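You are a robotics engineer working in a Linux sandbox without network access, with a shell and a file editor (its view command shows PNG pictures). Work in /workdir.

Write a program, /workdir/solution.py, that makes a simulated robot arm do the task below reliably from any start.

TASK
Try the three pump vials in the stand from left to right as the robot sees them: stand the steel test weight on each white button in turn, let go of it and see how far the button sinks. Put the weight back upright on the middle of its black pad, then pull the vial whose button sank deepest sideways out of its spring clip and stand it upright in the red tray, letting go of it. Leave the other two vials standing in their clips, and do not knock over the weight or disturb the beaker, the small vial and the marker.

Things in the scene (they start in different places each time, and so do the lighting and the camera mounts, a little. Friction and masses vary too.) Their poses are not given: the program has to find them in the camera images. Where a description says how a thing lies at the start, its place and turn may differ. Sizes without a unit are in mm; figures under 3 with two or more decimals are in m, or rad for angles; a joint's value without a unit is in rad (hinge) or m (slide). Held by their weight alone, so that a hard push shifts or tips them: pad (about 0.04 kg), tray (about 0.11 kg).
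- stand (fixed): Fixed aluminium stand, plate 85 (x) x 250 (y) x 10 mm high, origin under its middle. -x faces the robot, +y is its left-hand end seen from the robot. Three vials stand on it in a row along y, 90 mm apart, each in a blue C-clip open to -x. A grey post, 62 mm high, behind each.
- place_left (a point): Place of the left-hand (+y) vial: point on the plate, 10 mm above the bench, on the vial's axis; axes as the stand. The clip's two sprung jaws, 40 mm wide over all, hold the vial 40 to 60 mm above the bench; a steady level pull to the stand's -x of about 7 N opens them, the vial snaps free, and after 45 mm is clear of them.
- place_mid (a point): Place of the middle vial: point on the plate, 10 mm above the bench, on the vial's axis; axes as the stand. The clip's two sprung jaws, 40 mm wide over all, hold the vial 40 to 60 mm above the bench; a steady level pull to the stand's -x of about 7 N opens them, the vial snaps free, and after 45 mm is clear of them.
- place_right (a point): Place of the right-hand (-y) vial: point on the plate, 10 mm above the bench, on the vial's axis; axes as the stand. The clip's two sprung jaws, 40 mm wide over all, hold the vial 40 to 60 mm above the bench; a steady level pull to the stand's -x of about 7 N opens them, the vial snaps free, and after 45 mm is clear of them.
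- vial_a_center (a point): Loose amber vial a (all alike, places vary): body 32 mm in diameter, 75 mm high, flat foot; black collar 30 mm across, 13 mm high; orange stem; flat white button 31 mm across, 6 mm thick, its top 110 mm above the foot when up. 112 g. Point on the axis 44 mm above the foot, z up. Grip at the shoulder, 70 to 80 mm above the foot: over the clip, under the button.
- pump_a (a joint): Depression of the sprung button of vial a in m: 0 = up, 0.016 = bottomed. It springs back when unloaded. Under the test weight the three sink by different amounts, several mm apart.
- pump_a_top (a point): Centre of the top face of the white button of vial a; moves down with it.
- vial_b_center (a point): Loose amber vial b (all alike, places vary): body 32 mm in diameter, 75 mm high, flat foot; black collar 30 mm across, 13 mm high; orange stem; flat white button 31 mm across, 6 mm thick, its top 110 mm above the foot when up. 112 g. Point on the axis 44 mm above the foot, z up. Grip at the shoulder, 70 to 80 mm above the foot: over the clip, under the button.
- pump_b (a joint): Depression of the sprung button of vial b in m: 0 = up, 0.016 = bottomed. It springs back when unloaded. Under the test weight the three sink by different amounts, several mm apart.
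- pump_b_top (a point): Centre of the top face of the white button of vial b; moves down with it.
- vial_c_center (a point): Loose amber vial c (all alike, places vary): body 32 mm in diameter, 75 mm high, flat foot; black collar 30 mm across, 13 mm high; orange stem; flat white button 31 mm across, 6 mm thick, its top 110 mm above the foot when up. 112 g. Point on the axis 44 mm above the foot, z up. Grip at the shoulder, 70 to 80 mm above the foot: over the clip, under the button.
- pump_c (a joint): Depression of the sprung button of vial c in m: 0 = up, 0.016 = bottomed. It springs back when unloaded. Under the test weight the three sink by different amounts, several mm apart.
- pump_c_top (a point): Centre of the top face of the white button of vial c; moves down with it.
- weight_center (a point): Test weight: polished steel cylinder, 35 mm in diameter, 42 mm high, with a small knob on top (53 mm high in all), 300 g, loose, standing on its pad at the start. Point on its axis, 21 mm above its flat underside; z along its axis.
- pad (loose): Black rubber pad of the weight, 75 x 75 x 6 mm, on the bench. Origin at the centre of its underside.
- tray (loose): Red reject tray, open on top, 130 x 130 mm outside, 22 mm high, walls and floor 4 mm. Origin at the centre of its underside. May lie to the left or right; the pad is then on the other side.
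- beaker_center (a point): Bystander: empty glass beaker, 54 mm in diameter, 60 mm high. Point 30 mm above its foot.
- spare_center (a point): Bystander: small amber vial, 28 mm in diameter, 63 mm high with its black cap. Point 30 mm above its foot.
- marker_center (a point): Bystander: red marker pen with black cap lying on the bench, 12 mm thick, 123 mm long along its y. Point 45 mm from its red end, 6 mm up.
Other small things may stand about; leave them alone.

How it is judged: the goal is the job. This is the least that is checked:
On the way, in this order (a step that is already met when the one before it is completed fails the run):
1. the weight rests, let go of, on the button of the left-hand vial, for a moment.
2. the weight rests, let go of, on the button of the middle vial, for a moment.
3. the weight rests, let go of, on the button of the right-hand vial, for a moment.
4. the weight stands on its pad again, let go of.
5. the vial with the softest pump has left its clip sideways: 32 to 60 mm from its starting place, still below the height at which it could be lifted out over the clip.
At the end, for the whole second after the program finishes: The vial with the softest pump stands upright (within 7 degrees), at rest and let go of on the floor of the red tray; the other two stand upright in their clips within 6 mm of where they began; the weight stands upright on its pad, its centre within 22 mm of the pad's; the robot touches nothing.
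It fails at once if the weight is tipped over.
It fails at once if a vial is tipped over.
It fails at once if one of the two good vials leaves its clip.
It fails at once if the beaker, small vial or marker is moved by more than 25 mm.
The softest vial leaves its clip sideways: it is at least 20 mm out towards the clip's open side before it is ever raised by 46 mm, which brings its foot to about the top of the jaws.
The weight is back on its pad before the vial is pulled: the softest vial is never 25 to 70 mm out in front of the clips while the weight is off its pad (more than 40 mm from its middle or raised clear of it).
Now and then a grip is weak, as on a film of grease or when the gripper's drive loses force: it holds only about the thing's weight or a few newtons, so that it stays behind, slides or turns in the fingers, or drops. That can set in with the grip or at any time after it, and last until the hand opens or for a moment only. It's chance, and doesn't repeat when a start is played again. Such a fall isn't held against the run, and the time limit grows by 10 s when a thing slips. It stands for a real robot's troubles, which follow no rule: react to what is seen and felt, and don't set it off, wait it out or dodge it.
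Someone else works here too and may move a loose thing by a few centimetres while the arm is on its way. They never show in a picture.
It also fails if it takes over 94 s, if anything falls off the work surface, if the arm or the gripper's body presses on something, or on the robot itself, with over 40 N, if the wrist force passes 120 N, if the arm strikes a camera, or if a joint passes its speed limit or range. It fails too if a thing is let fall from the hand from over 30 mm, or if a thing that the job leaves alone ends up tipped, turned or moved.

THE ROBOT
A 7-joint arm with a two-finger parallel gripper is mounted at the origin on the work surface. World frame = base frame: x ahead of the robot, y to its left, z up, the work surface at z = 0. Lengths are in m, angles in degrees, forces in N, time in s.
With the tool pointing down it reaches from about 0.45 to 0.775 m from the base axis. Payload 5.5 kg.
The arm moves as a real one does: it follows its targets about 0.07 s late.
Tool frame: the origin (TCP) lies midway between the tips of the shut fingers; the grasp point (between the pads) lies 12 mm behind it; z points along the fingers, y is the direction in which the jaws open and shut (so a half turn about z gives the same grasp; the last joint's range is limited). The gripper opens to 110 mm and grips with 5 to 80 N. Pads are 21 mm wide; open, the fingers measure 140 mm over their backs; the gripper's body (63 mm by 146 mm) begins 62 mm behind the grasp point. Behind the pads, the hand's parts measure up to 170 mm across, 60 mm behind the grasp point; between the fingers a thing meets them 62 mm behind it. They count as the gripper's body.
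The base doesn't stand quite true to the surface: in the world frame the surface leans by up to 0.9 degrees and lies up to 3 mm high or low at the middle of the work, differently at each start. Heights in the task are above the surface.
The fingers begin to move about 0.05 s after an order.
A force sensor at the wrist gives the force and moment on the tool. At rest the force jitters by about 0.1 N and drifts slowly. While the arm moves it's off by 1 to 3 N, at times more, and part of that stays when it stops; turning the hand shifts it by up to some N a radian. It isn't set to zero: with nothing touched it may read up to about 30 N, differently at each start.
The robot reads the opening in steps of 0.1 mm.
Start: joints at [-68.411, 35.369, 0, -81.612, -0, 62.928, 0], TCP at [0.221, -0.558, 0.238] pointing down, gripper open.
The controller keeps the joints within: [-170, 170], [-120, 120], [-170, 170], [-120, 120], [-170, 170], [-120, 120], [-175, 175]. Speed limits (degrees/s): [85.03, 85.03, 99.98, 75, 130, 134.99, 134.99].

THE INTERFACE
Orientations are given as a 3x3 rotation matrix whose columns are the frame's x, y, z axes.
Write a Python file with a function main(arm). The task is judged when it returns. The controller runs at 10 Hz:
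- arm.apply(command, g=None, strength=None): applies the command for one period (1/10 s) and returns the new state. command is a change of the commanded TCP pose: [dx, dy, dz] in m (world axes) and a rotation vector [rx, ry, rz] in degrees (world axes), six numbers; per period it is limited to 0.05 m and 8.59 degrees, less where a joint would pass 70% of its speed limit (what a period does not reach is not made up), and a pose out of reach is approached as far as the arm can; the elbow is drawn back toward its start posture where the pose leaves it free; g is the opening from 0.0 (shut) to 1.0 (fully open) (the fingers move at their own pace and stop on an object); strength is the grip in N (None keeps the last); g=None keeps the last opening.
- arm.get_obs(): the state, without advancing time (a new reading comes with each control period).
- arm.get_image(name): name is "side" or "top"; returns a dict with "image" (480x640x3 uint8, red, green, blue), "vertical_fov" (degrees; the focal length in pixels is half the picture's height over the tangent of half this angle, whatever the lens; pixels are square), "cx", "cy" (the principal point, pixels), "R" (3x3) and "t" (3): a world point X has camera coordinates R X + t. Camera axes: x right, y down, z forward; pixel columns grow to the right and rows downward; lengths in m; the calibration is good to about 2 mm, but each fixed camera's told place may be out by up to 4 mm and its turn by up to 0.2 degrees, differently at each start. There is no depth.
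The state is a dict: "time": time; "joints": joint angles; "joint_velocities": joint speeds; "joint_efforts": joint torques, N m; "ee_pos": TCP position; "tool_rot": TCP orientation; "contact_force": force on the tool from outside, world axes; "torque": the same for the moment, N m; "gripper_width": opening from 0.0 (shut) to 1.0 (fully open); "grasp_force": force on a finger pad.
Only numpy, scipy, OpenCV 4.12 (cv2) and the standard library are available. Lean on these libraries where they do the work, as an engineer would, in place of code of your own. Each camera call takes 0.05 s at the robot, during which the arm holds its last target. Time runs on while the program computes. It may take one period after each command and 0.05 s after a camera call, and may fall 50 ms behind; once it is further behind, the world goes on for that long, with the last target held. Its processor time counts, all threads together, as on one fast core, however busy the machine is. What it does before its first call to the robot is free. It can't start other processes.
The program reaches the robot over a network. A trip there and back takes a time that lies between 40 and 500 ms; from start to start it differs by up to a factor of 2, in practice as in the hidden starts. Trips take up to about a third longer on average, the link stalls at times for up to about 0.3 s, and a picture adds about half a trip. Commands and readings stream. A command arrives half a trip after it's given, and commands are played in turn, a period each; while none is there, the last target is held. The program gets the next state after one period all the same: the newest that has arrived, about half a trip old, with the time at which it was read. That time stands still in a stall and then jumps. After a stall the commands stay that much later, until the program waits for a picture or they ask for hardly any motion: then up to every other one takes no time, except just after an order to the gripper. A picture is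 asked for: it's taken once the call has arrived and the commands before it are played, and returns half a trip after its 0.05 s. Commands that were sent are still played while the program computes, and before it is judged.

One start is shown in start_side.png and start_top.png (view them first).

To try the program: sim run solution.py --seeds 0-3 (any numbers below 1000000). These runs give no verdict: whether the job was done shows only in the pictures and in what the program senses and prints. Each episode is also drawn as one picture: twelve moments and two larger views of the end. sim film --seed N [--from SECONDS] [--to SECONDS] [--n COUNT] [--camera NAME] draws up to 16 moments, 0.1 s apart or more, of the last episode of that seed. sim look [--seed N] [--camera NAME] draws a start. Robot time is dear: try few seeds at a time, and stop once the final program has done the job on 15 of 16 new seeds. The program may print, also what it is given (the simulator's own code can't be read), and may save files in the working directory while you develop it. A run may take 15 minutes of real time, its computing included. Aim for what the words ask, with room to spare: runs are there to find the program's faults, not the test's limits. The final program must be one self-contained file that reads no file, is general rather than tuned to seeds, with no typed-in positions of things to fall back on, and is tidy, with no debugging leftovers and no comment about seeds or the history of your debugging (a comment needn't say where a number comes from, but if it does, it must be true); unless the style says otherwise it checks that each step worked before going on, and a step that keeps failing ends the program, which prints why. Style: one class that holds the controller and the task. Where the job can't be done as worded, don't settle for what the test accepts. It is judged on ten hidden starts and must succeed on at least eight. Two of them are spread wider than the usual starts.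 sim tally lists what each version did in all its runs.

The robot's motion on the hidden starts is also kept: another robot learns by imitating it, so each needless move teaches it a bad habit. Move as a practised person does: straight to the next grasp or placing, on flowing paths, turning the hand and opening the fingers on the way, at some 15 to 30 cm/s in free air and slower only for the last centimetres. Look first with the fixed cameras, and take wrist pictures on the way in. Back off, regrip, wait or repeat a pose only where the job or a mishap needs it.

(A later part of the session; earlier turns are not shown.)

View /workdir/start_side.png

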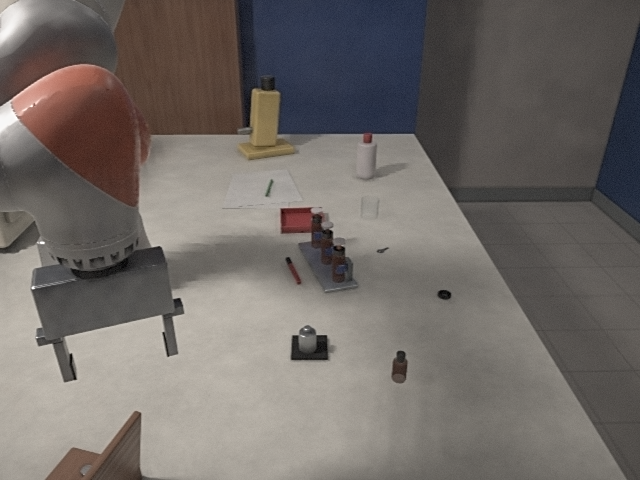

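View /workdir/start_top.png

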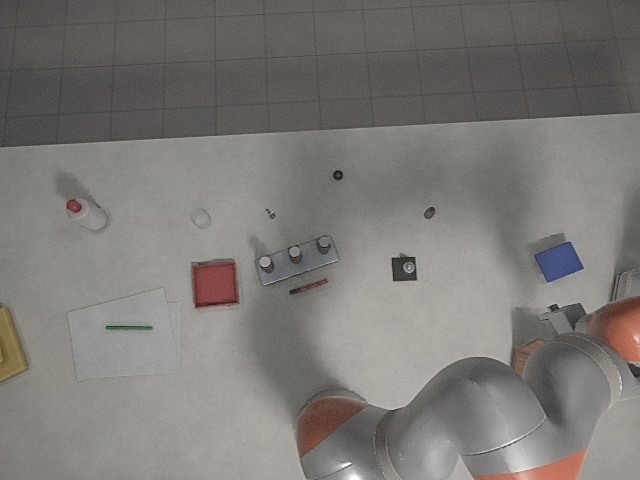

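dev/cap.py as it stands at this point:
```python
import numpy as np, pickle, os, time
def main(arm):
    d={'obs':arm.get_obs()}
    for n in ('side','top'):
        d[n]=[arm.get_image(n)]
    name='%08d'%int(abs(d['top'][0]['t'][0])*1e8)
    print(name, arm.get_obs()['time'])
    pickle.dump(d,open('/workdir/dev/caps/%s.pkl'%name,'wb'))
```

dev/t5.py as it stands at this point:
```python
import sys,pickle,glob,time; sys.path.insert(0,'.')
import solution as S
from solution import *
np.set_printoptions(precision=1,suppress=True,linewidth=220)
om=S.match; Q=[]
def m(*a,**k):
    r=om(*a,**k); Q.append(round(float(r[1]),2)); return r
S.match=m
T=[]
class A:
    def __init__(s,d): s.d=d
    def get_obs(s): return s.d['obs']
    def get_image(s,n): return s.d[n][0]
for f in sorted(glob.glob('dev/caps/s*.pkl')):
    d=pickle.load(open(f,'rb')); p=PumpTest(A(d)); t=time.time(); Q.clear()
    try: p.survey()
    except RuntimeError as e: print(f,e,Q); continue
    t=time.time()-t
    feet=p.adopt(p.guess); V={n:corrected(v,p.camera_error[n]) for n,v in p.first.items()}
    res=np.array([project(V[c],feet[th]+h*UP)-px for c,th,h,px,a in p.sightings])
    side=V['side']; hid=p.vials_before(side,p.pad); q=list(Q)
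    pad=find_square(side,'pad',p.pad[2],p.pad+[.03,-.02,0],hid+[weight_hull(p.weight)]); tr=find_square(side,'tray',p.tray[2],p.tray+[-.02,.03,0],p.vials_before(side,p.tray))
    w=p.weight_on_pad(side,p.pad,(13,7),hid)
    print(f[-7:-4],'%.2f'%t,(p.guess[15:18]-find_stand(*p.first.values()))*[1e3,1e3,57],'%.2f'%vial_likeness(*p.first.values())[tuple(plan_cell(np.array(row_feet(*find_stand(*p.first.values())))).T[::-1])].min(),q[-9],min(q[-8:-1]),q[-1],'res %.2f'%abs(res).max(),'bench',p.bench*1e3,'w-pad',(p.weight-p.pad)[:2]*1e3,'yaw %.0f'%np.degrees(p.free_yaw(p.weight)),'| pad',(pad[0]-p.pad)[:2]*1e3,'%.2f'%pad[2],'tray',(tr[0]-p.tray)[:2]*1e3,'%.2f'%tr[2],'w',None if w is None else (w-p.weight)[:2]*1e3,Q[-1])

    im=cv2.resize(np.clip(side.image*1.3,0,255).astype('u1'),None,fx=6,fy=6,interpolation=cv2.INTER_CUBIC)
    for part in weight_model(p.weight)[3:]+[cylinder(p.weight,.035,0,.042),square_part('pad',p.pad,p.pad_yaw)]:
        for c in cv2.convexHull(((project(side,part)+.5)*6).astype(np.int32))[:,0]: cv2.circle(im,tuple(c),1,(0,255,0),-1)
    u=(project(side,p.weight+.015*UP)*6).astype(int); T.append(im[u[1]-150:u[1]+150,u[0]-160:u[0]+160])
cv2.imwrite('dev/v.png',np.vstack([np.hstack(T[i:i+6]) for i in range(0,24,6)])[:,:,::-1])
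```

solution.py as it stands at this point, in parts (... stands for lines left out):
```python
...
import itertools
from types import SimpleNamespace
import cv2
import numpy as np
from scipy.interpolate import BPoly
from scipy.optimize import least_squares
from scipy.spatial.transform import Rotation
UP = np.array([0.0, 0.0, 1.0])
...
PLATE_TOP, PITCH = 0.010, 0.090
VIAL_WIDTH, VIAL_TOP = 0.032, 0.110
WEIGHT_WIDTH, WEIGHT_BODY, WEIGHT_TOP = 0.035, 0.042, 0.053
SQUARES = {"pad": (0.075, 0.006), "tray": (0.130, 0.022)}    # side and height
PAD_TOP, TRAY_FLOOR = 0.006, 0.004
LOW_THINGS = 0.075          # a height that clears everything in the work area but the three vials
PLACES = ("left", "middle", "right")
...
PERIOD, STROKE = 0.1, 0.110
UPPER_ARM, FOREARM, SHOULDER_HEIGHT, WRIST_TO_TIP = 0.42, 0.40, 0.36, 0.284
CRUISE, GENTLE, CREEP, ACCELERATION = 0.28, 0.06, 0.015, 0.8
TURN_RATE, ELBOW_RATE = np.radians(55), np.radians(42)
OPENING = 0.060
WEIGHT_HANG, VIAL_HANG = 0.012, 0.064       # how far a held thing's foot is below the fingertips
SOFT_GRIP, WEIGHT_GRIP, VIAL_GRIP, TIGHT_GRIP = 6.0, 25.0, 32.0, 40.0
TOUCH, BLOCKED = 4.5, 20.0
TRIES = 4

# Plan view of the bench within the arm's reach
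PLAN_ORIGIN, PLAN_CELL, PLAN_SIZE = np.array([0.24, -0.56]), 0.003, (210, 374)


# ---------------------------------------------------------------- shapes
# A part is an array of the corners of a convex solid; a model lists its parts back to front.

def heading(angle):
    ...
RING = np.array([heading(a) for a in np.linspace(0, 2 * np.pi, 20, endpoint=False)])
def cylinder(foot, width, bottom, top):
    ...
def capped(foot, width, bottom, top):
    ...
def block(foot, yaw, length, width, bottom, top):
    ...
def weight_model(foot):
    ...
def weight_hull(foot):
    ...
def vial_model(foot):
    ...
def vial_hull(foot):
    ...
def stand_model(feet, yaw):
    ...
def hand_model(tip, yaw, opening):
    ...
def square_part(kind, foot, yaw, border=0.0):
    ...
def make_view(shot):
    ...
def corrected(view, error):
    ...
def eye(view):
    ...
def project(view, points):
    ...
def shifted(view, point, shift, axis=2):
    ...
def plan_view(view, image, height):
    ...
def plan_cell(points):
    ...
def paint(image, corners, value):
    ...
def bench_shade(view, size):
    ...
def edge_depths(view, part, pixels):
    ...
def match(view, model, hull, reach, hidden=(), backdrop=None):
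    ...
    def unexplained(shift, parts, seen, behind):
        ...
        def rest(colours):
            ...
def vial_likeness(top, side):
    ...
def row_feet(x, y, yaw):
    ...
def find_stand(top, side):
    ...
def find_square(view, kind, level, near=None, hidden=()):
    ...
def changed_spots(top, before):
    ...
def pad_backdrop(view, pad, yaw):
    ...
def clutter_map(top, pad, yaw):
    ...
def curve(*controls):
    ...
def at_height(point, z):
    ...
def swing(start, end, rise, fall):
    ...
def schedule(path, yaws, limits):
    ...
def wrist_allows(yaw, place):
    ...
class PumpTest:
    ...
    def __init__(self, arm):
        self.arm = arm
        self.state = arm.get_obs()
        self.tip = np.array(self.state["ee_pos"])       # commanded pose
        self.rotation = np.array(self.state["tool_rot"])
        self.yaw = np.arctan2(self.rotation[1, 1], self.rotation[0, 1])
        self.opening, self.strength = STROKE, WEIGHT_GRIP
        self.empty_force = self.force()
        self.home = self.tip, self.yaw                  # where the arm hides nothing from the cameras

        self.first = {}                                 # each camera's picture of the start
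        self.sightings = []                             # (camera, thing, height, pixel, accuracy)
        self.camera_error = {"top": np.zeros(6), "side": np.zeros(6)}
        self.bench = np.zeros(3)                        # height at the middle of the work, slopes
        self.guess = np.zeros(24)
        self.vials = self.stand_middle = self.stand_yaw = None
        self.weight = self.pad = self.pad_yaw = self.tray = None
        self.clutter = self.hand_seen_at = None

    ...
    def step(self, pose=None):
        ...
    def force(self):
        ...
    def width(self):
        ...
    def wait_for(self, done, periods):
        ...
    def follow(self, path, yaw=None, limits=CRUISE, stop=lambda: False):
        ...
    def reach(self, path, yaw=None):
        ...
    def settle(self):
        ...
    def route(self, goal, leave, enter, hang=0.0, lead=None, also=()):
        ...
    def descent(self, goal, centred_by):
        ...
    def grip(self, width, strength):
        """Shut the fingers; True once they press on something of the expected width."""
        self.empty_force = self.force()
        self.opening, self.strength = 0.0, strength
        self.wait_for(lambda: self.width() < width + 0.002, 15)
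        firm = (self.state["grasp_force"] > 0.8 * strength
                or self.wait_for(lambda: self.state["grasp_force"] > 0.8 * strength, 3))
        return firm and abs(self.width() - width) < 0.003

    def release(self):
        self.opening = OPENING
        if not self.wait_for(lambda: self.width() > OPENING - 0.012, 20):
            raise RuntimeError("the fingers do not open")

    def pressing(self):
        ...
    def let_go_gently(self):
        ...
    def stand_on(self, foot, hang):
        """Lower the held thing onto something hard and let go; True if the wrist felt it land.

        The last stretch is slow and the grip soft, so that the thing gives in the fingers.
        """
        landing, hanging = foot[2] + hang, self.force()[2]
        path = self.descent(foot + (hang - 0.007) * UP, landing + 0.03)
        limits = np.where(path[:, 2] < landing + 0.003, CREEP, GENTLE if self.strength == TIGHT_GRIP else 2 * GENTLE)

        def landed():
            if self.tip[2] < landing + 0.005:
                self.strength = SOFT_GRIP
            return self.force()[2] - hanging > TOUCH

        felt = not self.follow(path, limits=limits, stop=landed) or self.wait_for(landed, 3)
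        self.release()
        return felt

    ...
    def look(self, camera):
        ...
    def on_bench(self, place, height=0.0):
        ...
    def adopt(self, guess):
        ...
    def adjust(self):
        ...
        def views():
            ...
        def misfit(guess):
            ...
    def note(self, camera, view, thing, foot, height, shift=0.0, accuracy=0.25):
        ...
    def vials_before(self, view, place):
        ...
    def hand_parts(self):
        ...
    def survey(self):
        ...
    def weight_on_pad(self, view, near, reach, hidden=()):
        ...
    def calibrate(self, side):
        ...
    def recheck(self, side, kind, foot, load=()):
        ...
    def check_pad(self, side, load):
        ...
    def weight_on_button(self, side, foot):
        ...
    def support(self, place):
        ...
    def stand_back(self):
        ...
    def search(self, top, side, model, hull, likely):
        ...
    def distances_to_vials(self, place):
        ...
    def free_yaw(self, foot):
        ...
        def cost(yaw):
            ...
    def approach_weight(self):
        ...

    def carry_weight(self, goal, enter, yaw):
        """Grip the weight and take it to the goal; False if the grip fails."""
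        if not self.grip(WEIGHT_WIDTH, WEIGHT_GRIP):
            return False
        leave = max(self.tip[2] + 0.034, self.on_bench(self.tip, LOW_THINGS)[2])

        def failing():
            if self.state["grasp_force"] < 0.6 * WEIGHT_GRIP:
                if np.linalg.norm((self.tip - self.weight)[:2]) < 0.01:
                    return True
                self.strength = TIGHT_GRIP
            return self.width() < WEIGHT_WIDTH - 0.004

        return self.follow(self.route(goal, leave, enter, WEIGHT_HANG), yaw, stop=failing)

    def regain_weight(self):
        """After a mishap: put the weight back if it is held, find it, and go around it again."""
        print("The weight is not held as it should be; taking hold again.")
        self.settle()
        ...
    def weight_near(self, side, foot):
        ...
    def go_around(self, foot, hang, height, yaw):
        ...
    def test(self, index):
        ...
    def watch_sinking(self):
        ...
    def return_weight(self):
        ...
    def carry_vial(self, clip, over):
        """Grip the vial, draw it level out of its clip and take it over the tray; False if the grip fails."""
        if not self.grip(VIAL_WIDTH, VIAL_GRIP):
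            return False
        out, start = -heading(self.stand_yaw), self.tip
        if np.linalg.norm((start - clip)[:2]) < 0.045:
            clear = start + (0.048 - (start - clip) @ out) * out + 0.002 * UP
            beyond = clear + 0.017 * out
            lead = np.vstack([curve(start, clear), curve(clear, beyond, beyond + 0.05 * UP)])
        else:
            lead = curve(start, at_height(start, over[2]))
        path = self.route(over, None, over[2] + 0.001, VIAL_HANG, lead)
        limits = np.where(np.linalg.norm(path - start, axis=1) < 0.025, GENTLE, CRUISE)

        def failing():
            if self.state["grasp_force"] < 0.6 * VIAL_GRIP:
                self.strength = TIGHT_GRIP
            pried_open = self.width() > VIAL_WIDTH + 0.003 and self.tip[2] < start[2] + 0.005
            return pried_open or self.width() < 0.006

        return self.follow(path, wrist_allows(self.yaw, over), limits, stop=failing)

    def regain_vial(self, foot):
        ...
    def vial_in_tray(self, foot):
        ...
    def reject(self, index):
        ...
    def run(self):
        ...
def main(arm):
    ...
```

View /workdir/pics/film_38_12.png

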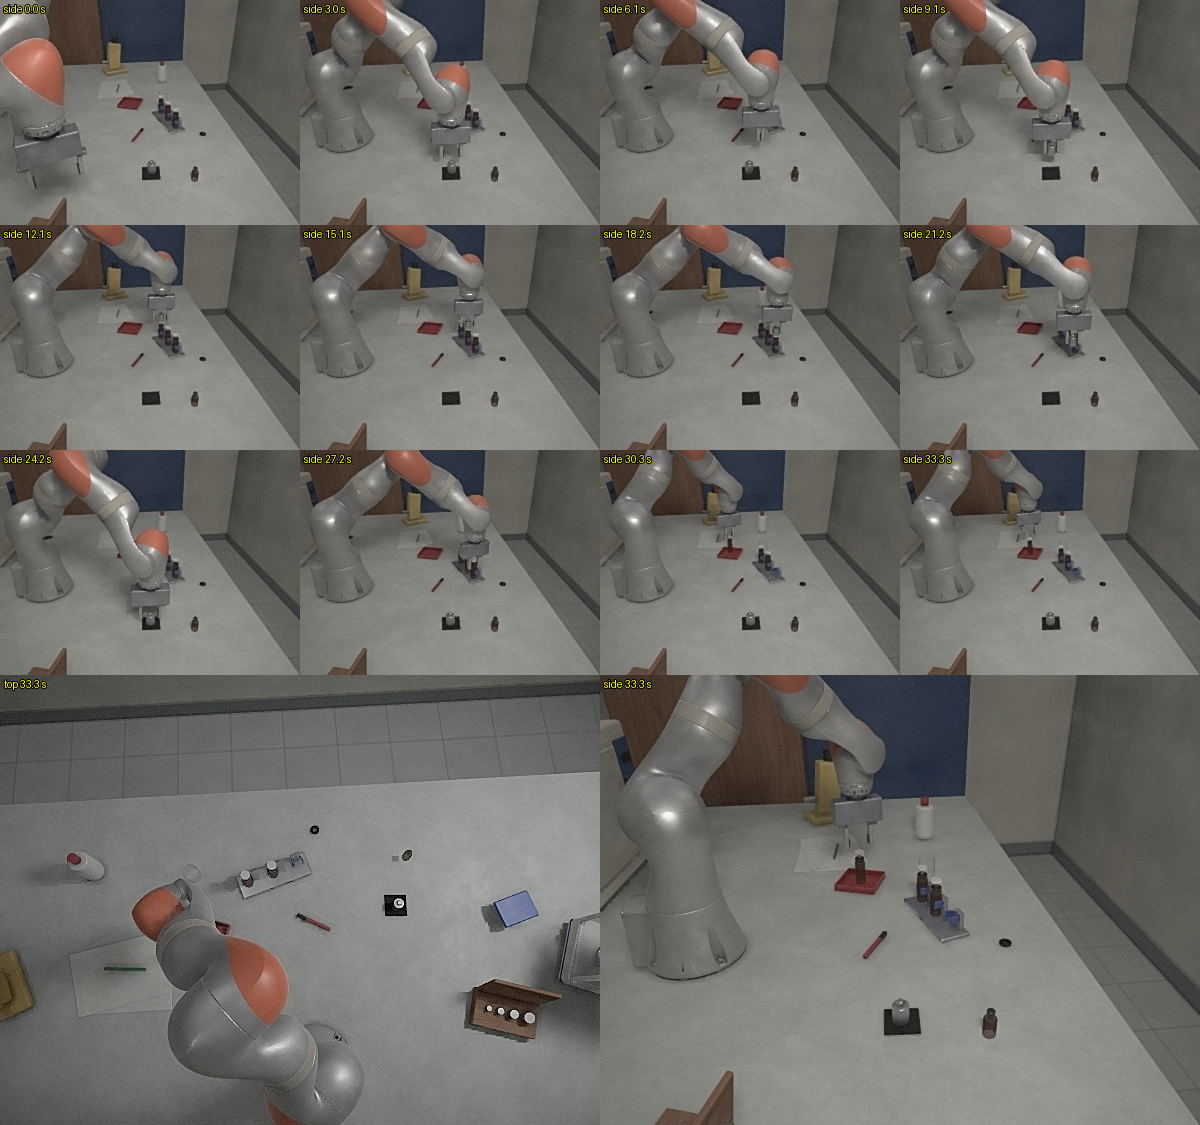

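```bash
cd /workdir; python3 - <<'E'
s=open('solution.py').read()
s=s.replace("np.array([0.24, -0.56]), 0.003, (210, 374)","np.array([0.15, -0.60]), 0.003, (240, 400)")
s=s.replace('''        self.empty_force = self.force()
        self.home''','''        self.empty_force = self.force()
        self.slipping = False                           # the present grip has been felt to give
        self.home''')
s=s.replace('''        self.opening, self.strength = 0.0, strength
''','''        self.opening, self.strength, self.slipping = 0.0, strength, False
''')
s=s.replace('''    def release(self):''','''    def mind_grip(self, strength, width):
        """Note a grip that gives, and grip harder if its force is failing."""
        weak = self.state["grasp_force"] < 0.6 * strength
        if weak:
            self.strength = TIGHT_GRIP
        self.slipping |= weak or self.width() < width - 0.0006

    def release(self):''')
s=s.replace('''        limits = np.where(path[:, 2] < landing + 0.003, CREEP, GENTLE if self.strength == TIGHT_GRIP else 2 * GENTLE)
''','''        limits = np.where(path[:, 2] < landing + 0.003, CREEP, 2 * CREEP if self.slipping else 2 * GENTLE)
''')
a=s.index("        def failing():\n            if self.state[\"grasp_force\"] < 0.6 * WEIGHT_GRIP"); b=s.index("        return self.follow(self.route(goal, leave")
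s=s[:a].rstrip('\n')+'''
        gripped = self.width()

        def failing():
            self.mind_grip(WEIGHT_GRIP, gripped)
            over_its_place = np.linalg.norm((self.tip - self.weight)[:2]) < 0.01
            return self.slipping and over_its_place or self.width() < WEIGHT_WIDTH - 0.004

'''+s[b:]
s=s.replace('''            if self.state["grasp_force"] < 0.6 * VIAL_GRIP:
                self.strength = TIGHT_GRIP
''','''            self.mind_grip(VIAL_GRIP, gripped)
''').replace("out, start = -heading(self.stand_yaw), self.tip","out, start, gripped = -heading(self.stand_yaw), self.tip, self.width()")
open('solution.py','w').write(s)
E
sim run dev/cap.py --seeds 24-59 > dev/cap.log; python3 - <<'E'
import re,os
t=open('/workdir/dev/cap.log').read()
for s,n,tt in re.findall(r'seed (\d+):.*?printed:\s+(\d+) (\S+)',t,re.S):
    os.rename(f'/workdir/dev/caps/{n}.pkl',f'/workdir/dev/caps/s{int(s):02d}.pkl')
E
cat > dev/t5.py <<'E'
import sys,pickle,glob,time; sys.path.insert(0,'.')
import solution as S
from solution import *
np.set_printoptions(precision=0,suppress=True,linewidth=220)
om=S.match; Q=[]
def m(*a,**k):
    r=om(*a,**k); Q.append(round(float(r[1]),2)); return r
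S.match=m
class A:
    def __init__(s,d): s.d=d
    def get_obs(s): return s.d['obs']
    def get_image(s,n): return s.d[n][0]
T=[]
for f in sorted(glob.glob('dev/caps/s*.pkl')):
    d=pickle.load(open(f,'rb')); p=PumpTest(A(d)); Q.clear()
    try: p.survey()
    except RuntimeError as e: print(f,e,Q); continue
    feet=p.adopt(p.guess); V={n:corrected(v,p.camera_error[n]) for n,v in p.first.items()}
    res=np.array([project(V[c],feet[th]+h*UP)-px for c,th,h,px,a in p.sightings])
    side=V['side']; top=V['top']; hid=p.vials_before(side,p.pad); q=list(Q)
    pad=find_square(side,'pad',p.pad[2],p.pad+[.02,-.02,0],hid+[weight_hull(p.weight)]); tr=find_square(side,'tray',p.tray[2],p.tray+[-.02,.02,0],p.vials_before(side,p.tray))
    still=[find_square(side,k,x[2],x,h)[0] is x for k,x,h in(('pad',p.pad,hid+[weight_hull(p.weight)]),('tray',p.tray,p.vials_before(side,p.tray)))]
    w,wf=p.weight_on_pad(side,p.pad,(16,8),hid); ef=p.weight_on_pad(side,p.weight,(0,0),hid)[1]
    rat=[]
    for v in(top,side):
        u=project(v,square_part('pad',p.pad,p.pad_yaw,-.008)[1::2]).round().astype(int); rat.append(np.median((cv2.GaussianBlur(v.image,(0,0),.8).max(2)/bench_shade(v,81))[u[:,1],u[:,0]]))
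    print(f[-7:-4],'q',q[1],min(q[2:9]),q[9],'sq %.2f %.2f'%tuple(find_square(top,k,0)[2] for k in SQUARES),'rat %.2f %.2f'%tuple(rat),'res %.2f'%abs(res).max(),'st %.0f r%.0f'%(np.degrees(p.stand_yaw),1e3*max(np.hypot(*v[:2]) for v in p.vials)),(p.weight-p.pad)[:2]*1e3,'yaw %.0f'%np.degrees(p.free_yaw(p.weight)),'| pad',(pad[0]-p.pad)[:2]*1e3,'tray',(tr[0]-p.tray)[:2]*1e3,all(still),'w',(w-p.weight)[:2]*1e3,'%.2f %.2f'%(wf,ef))
    im=np.clip(top.image*1.2,0,255).astype('u1')
    for x in [v+.11*UP for v in p.vials]+[p.weight+.045*UP,p.tray]: cv2.circle(im,tuple(project(top,x).round().astype(int)),1,(0,255,0),-1)
    T.append(im[160:330,170:490])
T=T[24:]; cv2.imwrite('dev/v.png',np.vstack([np.hstack(T[i:i+6]) for i in range(0,len(T)//6*6,6)])[:,:,::-1])
E
OMP_NUM_THREADS=1 python3 dev/t5.py
```

View /workdir/dev/v.png

```text
s00 q 0.72 0.83 0.54 sq 0.70 0.92 rat 0.16 0.31 res 0.18 st -29 r661 [14.  4.] yaw 0 | pad [1. 2.] tray [-1.  2.] True w [-0. -1.] 0.60 0.60
s01 q 0.76 0.87 0.81 sq 0.68 0.92 rat 0.14 0.23 res 0.30 st -13 r712 [ 1. -2.] yaw 0 | pad [-1.  5.] tray [-1. 10.] True w [-0. -0.] 0.78 0.78
s02 q 0.84 0.82 0.74 sq 0.72 0.94 rat 0.09 0.21 res 0.28 st 13 r616 [0. 6.] yaw 0 | pad [2. 3.] tray [-1. -0.] True w [0. 1.] 0.74 0.74
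s03 q 0.86 0.68 0.51 sq 0.73 0.92 rat 0.15 0.29 res 0.21 st 1 r562 [1. 7.] yaw 0 | pad [-0. -0.] tray [ 3. -1.] True w [ 0. -1.] 0.56 0.56
s04 q 0.88 0.86 0.62 sq 0.70 0.94 rat 0.08 0.37 res 0.22 st -15 r688 [-3. 10.] yaw 0 | pad [2. 2.] tray [-1.  5.] True w [ 0. -0.] 0.64 0.64
s05 q 0.76 0.84 0.77 sq 0.80 0.94 rat 0.13 0.23 res 0.26 st -21 r665 [-4. 12.] yaw 0 | pad [-0.  4.] tray [-1.  1.] True w [-0.  1.] 0.77 0.77
s06 q 0.8 0.87 0.78 sq 0.66 0.91 rat 0.30 0.29 res 0.26 st -4 r614 [-10.   6.] yaw 0 | pad [2. 4.] tray [-0.  4.] True w [1. 2.] 0.79 0.79
s07 q 0.76 0.62 0.58 sq 0.72 0.95 rat 0.13 0.25 res 0.27 st -27 r637 [ 8. -2.] yaw 0 | pad [1. 4.] tray [2. 4.] True w [-0. -1.] 0.64 0.64
s08 q 0.89 0.83 0.87 sq 0.70 0.93 rat 0.07 0.40 res 0.28 st 31 r704 [ 0. -3.] yaw 0 | pad [1. 4.] tray [-2.  7.] True w [-0.  2.] 0.85 0.85
s09 q 0.77 0.76 0.73 sq 0.68 0.93 rat 0.16 0.43 res 0.16 st -6 r591 [4. 1.] yaw 0 | pad [1. 2.] tray [1. 2.] True w [0. 0.] 0.72 0.72
s10 q 0.85 0.89 0.76 sq 0.63 0.92 rat 0.32 0.48 res 0.23 st -22 r668 [-1. -0.] yaw 0 | pad [-3.  5.] tray [-1.  5.] True w [-1.  2.] 0.88 0.88
s11 q 0.9 0.82 0.55 sq 0.65 0.92 rat 0.15 0.44 res 0.32 st -20 r716 [-1. 10.] yaw 0 | pad [-1.  4.] tray [-3.  0.] True w [ 0. -1.] 0.64 0.64
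s12 q 0.91 0.84 0.46 sq 0.62 0.92 rat 0.15 0.25 res 0.26 st 18 r653 [5. 8.] yaw 0 | pad [3. 0.] tray [-3.  0.] True w [ 0. -0.] 0.59 0.59
s13 q 0.84 0.76 0.0 sq 0.62 0.92 rat 0.30 0.29 res 0.15 st -13 r545 [-5. 12.] yaw 0 | pad [-4. -0.] tray [-4. -0.] True w [ 2. 35.] 0.00 0.00
s14 q 0.9 0.65 0.75 sq 0.72 0.93 rat 0.12 0.27 res 0.34 st 3 r642 [-10.   3.] yaw 0 | pad [-0.  1.] tray [4. 1.] True w [ 0. -1.] 0.77 0.77
s15 q 0.89 0.8 0.81 sq 0.63 0.91 rat 0.33 0.29 res 0.52 st -0 r673 [ 5. -5.] yaw 0 | pad [0. 5.] tray [0. 2.] True w [0. 3.] 0.79 0.79
s16 q 0.8 0.84 0.65 sq 0.67 0.93 rat 0.12 0.29 res 0.20 st -40 r571 [ 7. -2.] yaw 0 | pad [-0.  2.] tray [-0.  4.] True w [-1. -0.] 0.68 0.68
s17 q 0.83 0.87 0.85 sq 0.65 0.91 rat 0.32 0.25 res 0.10 st 0 r650 [-6. -6.] yaw 0 | pad [-1.  1.] tray [ 1. -1.] True w [ 0. -0.] 0.85 0.85
s18 q 0.8 0.86 0.71 sq 0.76 0.91 rat 0.15 0.26 res 0.28 st -14 r624 [-9.  5.] yaw 0 | pad [-3.  2.] tray [-0.  2.] True w [-0. -2.] 0.75 0.75
s19 q 0.79 0.81 0.71 sq 0.66 0.92 rat 0.33 0.28 res 0.24 st -27 r666 [ 1. 11.] yaw 0 | pad [1. 2.] tray [-0.  3.] True w [-0.  0.] 0.72 0.72
s20 q 0.87 0.89 0.71 sq 0.68 0.91 rat 0.08 0.31 res 0.51 st -14 r685 [ 1. -5.] yaw 0 | pad [-0. -1.] tray [1. 5.] True w [ 0. -3.] 0.85 0.84
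s21 q 0.79 0.75 0.73 sq 0.73 0.91 rat 0.24 0.24 res 0.27 st -16 r707 [9. 6.] yaw 0 | pad [0. 4.] tray [-3. 10.] True w [-0. -1.] 0.73 0.73
s22 q 0.89 0.82 0.82 sq 0.65 0.91 rat 0.16 0.40 res 0.21 st 19 r618 [-1.  6.] yaw 0 | pad [1. 5.] tray [1. 5.] True w [-0.  1.] 0.82 0.82
s23 q 0.93 0.84 0.61 sq 0.60 0.92 rat 0.20 0.28 res 0.25 st -19 r644 [3. 6.] yaw 0 | pad [3. 4.] tray [-0. -4.] True w [-0. -1.] 0.61 0.62
s24 q 0.91 0.84 0.61 sq 0.63 0.92 rat 0.16 0.33 res 1.23 st 11 r683 [-6. -1.] yaw 0 | pad [ 2. 13.] tray [1. 9.] True w [ 0. 10.] 0.69 0.67
s25 q 0.88 0.68 0.77 sq 0.58 0.93 rat 0.36 0.38 res 0.20 st -4 r555 [ 2. -3.] yaw 0 | pad [0. 4.] tray [0. 4.] True w [0. 1.] 0.77 0.77
s26 q 0.8 0.87 0.78 sq 0.71 0.93 rat 0.22 0.18 res 0.35 st -5 r651 [ 8. -3.] yaw 0 | pad [2. 2.] tray [-3.  4.] True w [ 0. -1.] 0.82 0.82
s27 q 0.86 0.77 0.73 sq 0.69 0.92 rat 0.16 0.27 res 0.31 st -7 r719 [ 8. -7.] yaw 0 | pad [2. 2.] tray [1. 2.] True w [ 1. -0.] 0.74 0.74
s28 q 0.86 0.81 0.66 sq 0.67 0.91 rat 0.14 0.28 res 0.17 st -31 r663 [-10.   7.] yaw 0 | pad [-0.  1.] tray [-0.  4.] True w [ 0. -1.] 0.70 0.70
s29 q 0.88 0.76 0.81 sq 0.66 0.91 rat 0.12 0.37 res 0.29 st 10 r687 [ 0. -4.] yaw 0 | pad [-1.  3.] tray [1. 0.] True w [0. 0.] 0.81 0.81
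s30 q 0.87 0.79 0.65 sq 0.63 0.92 rat 0.14 0.25 res 0.18 st 19 r681 [7. 9.] yaw 0 | pad [-2. -0.] tray [1. 2.] True w [ 0. -0.] 0.69 0.69
s31 q 0.9 0.85 0.71 sq 0.66 0.92 rat 0.08 0.21 res 0.25 st 4 r715 [-8.  6.] yaw 0 | pad [0. 0.] tray [-3. -0.] True w [-0. -2.] 0.82 0.82
s32 q 0.82 0.81 0.81 sq 0.72 0.94 rat 0.11 0.35 res 0.24 st 7 r615 [-6. -9.] yaw 0 | pad [ 2. -0.] tray [ 2. -0.] True w [ 0. -1.] 0.84 0.84
s33 q 0.87 0.88 0.84 sq 0.66 0.92 rat 0.15 0.42 res 0.17 st -19 r635 [-9.  1.] yaw 0 | pad [-1.  4.] tray [-3.  4.] True w [0. 0.] 0.84 0.84
s34 q 0.84 0.73 0.71 sq 0.61 0.92 rat 0.37 0.41 res 0.32 st -7 r541 [-9. 11.] yaw 0 | pad [1. 9.] tray [-3.  4.] True w [-0.  2.] 0.72 0.72
s35 q 0.54 0.86 0.86 sq 0.65 0.92 rat 0.38 0.24 res 0.27 st -6 r700 [12.  6.] yaw -40 | pad [2. 4.] tray [-1.  4.] True w [1. 1.] 0.83 0.83
s36 q 0.73 0.79 0.81 sq 0.70 0.91 rat 0.26 0.34 res 0.24 st -1 r581 [ 1. -2.] yaw 0 | pad [0. 2.] tray [ 3. -1.] True w [-0. -0.] 0.80 0.80
s37 q 0.79 0.85 0.83 sq 0.75 0.93 rat 0.13 0.41 res 0.15 st -8 r690 [-2. 13.] yaw 0 | pad [-0.  1.] tray [-1. -1.] True w [-0.  0.] 0.81 0.81
s38 q 0.89 0.68 0.72 sq 0.63 0.93 rat 0.30 0.24 res 0.16 st -18 r539 [4. 4.] yaw 5 | pad [1. 3.] tray [-3.  1.] True w [-0. -0.] 0.72 0.72
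s39 q 0.87 0.71 0.79 sq 0.65 0.92 rat 0.12 0.43 res 0.37 st -27 r588 [5. 3.] yaw 0 | pad [-1.  4.] tray [1. 5.] True w [0. 1.] 0.74 0.74
s40 q 0.87 0.85 0.85 sq 0.65 0.93 rat 0.28 0.27 res 0.31 st 5 r667 [-5.  1.] yaw 0 | pad [2. 4.] tray [-0.  4.] True w [0. 2.] 0.77 0.77
s41 q 0.87 0.83 0.65 sq 0.66 0.94 rat 0.17 0.44 res 0.48 st 6 r561 [-10.  -0.] yaw -33 | pad [-2. -1.] tray [-1.  3.] True w [ 0. -3.] 0.66 0.66
s42 q 0.85 0.7 0.74 sq 0.62 0.92 rat 0.31 0.26 res 0.25 st 11 r712 [  3. -12.] yaw 0 | pad [1. 3.] tray [ 4. -0.] True w [0. 2.] 0.73 0.73
s43 q 0.84 0.86 0.76 sq 0.70 0.93 rat 0.12 0.27 res 0.17 st -4 r617 [3. 7.] yaw 0 | pad [3. 1.] tray [ 2. -3.] True w [-0. -1.] 0.78 0.78
s44 q 0.79 0.78 0.19 sq 0.68 0.93 rat 0.13 0.48 res 0.18 st -2 r694 [  7. -10.] yaw 0 | pad [-1. -7.] tray [-2. -1.] True w [-0. -5.] 0.19 0.19
s45 q 0.88 0.85 0.75 sq 0.69 0.92 rat 0.16 0.27 res 0.18 st 1 r716 [ 4. -0.] yaw 10 | pad [3. 4.] tray [-0.  6.] True w [ 0. -0.] 0.74 0.74
s46 q 0.67 0.85 0.75 sq 0.80 0.94 rat 0.12 0.43 res 0.24 st -21 r688 [1. 4.] yaw 25 | pad [-0.  1.] tray [-3.  4.] True w [-0. -1.] 0.79 0.79
s47 q 0.86 0.6 0.75 sq 0.64 0.92 rat 0.21 0.32 res 0.23 st -1 r579 [10.  9.] yaw 0 | pad [-0.  1.] tray [-0.  1.] True w [-0. -1.] 0.75 0.75
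s48 q 0.92 0.48 0.65 sq 0.64 0.89 rat 0.19 0.44 res 1.06 st 19 r646 [-2. -1.] yaw 0 | pad [ 2. 48.] tray [ 2. 30.] False w [-21. -25.] 0.66 0.73
s49 q 0.81 0.75 0.86 sq 0.66 0.92 rat 0.26 0.40 res 0.29 st -9 r604 [1. 0.] yaw 0 | pad [-2.  1.] tray [0. 1.] True w [-1.  0.] 0.87 0.87
s50 q 0.9 0.84 0.8 sq 0.65 0.91 rat 0.10 0.21 res 0.74 st 16 r691 [ 1. -5.] yaw 0 | pad [1. 6.] tray [-1.  7.] True w [0. 4.] 0.80 0.80
s51 q 0.86 0.83 0.71 sq 0.72 0.89 rat 0.17 0.34 res 0.46 st -13 r656 [-12.  -4.] yaw 0 | pad [-2.  3.] tray [-2. -0.] True w [-0. -3.] 0.76 0.76
s52 q 0.88 0.78 0.74 sq 0.65 0.93 rat 0.15 0.44 res 0.22 st -32 r597 [-2.  7.] yaw 0 | pad [3. 5.] tray [-3.  2.] True w [0. 1.] 0.72 0.73
s53 q 0.87 0.81 0.65 sq 0.66 0.91 rat 0.15 0.25 res 0.28 st 27 r664 [-2.  8.] yaw 0 | pad [-2.  1.] tray [1. 4.] True w [-0.  1.] 0.65 0.65
s54 q 0.87 0.86 0.8 sq 0.63 0.92 rat 0.37 0.23 res 0.12 st -9 r683 [-3. -3.] yaw 0 | pad [-1.  4.] tray [-1. 10.] True w [-0.  0.] 0.81 0.81
s55 q 0.83 0.83 0.65 sq 0.66 0.94 rat 0.11 0.36 res 0.21 st -34 r685 [-1. -6.] yaw 0 | pad [-1.  5.] tray [-4.  5.] True w [ 0. -1.] 0.64 0.66
s56 q 0.89 0.86 0.85 sq 0.70 0.92 rat 0.14 0.25 res 0.25 st 22 r641 [ 6. -6.] yaw 0 | pad [1. 4.] tray [-1.  7.] True w [0. 1.] 0.85 0.85
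s57 q 0.78 0.86 0.81 sq 0.72 0.94 rat 0.12 0.24 res 0.27 st -13 r613 [-5. 12.] yaw 0 | pad [-0.  3.] tray [-4.  1.] True w [-1. -1.] 0.80 0.80
s58 q 0.84 0.87 0.77 sq 0.64 0.94 rat 0.33 0.19 res 0.28 st -24 r695 [-9.  3.] yaw 0 | pad [-0.  4.] tray [-3. 15.] False w [-0. -1.] 0.76 0.76
s59 q 0.85 0.71 0.7 sq 0.67 0.90 rat 0.20 0.27 res 0.61 st -15 r593 [-3. -1.] yaw 0 | pad [-1.  1.] tray [-3.  3.] True w [-0. -3.] 0.77 0.77
```

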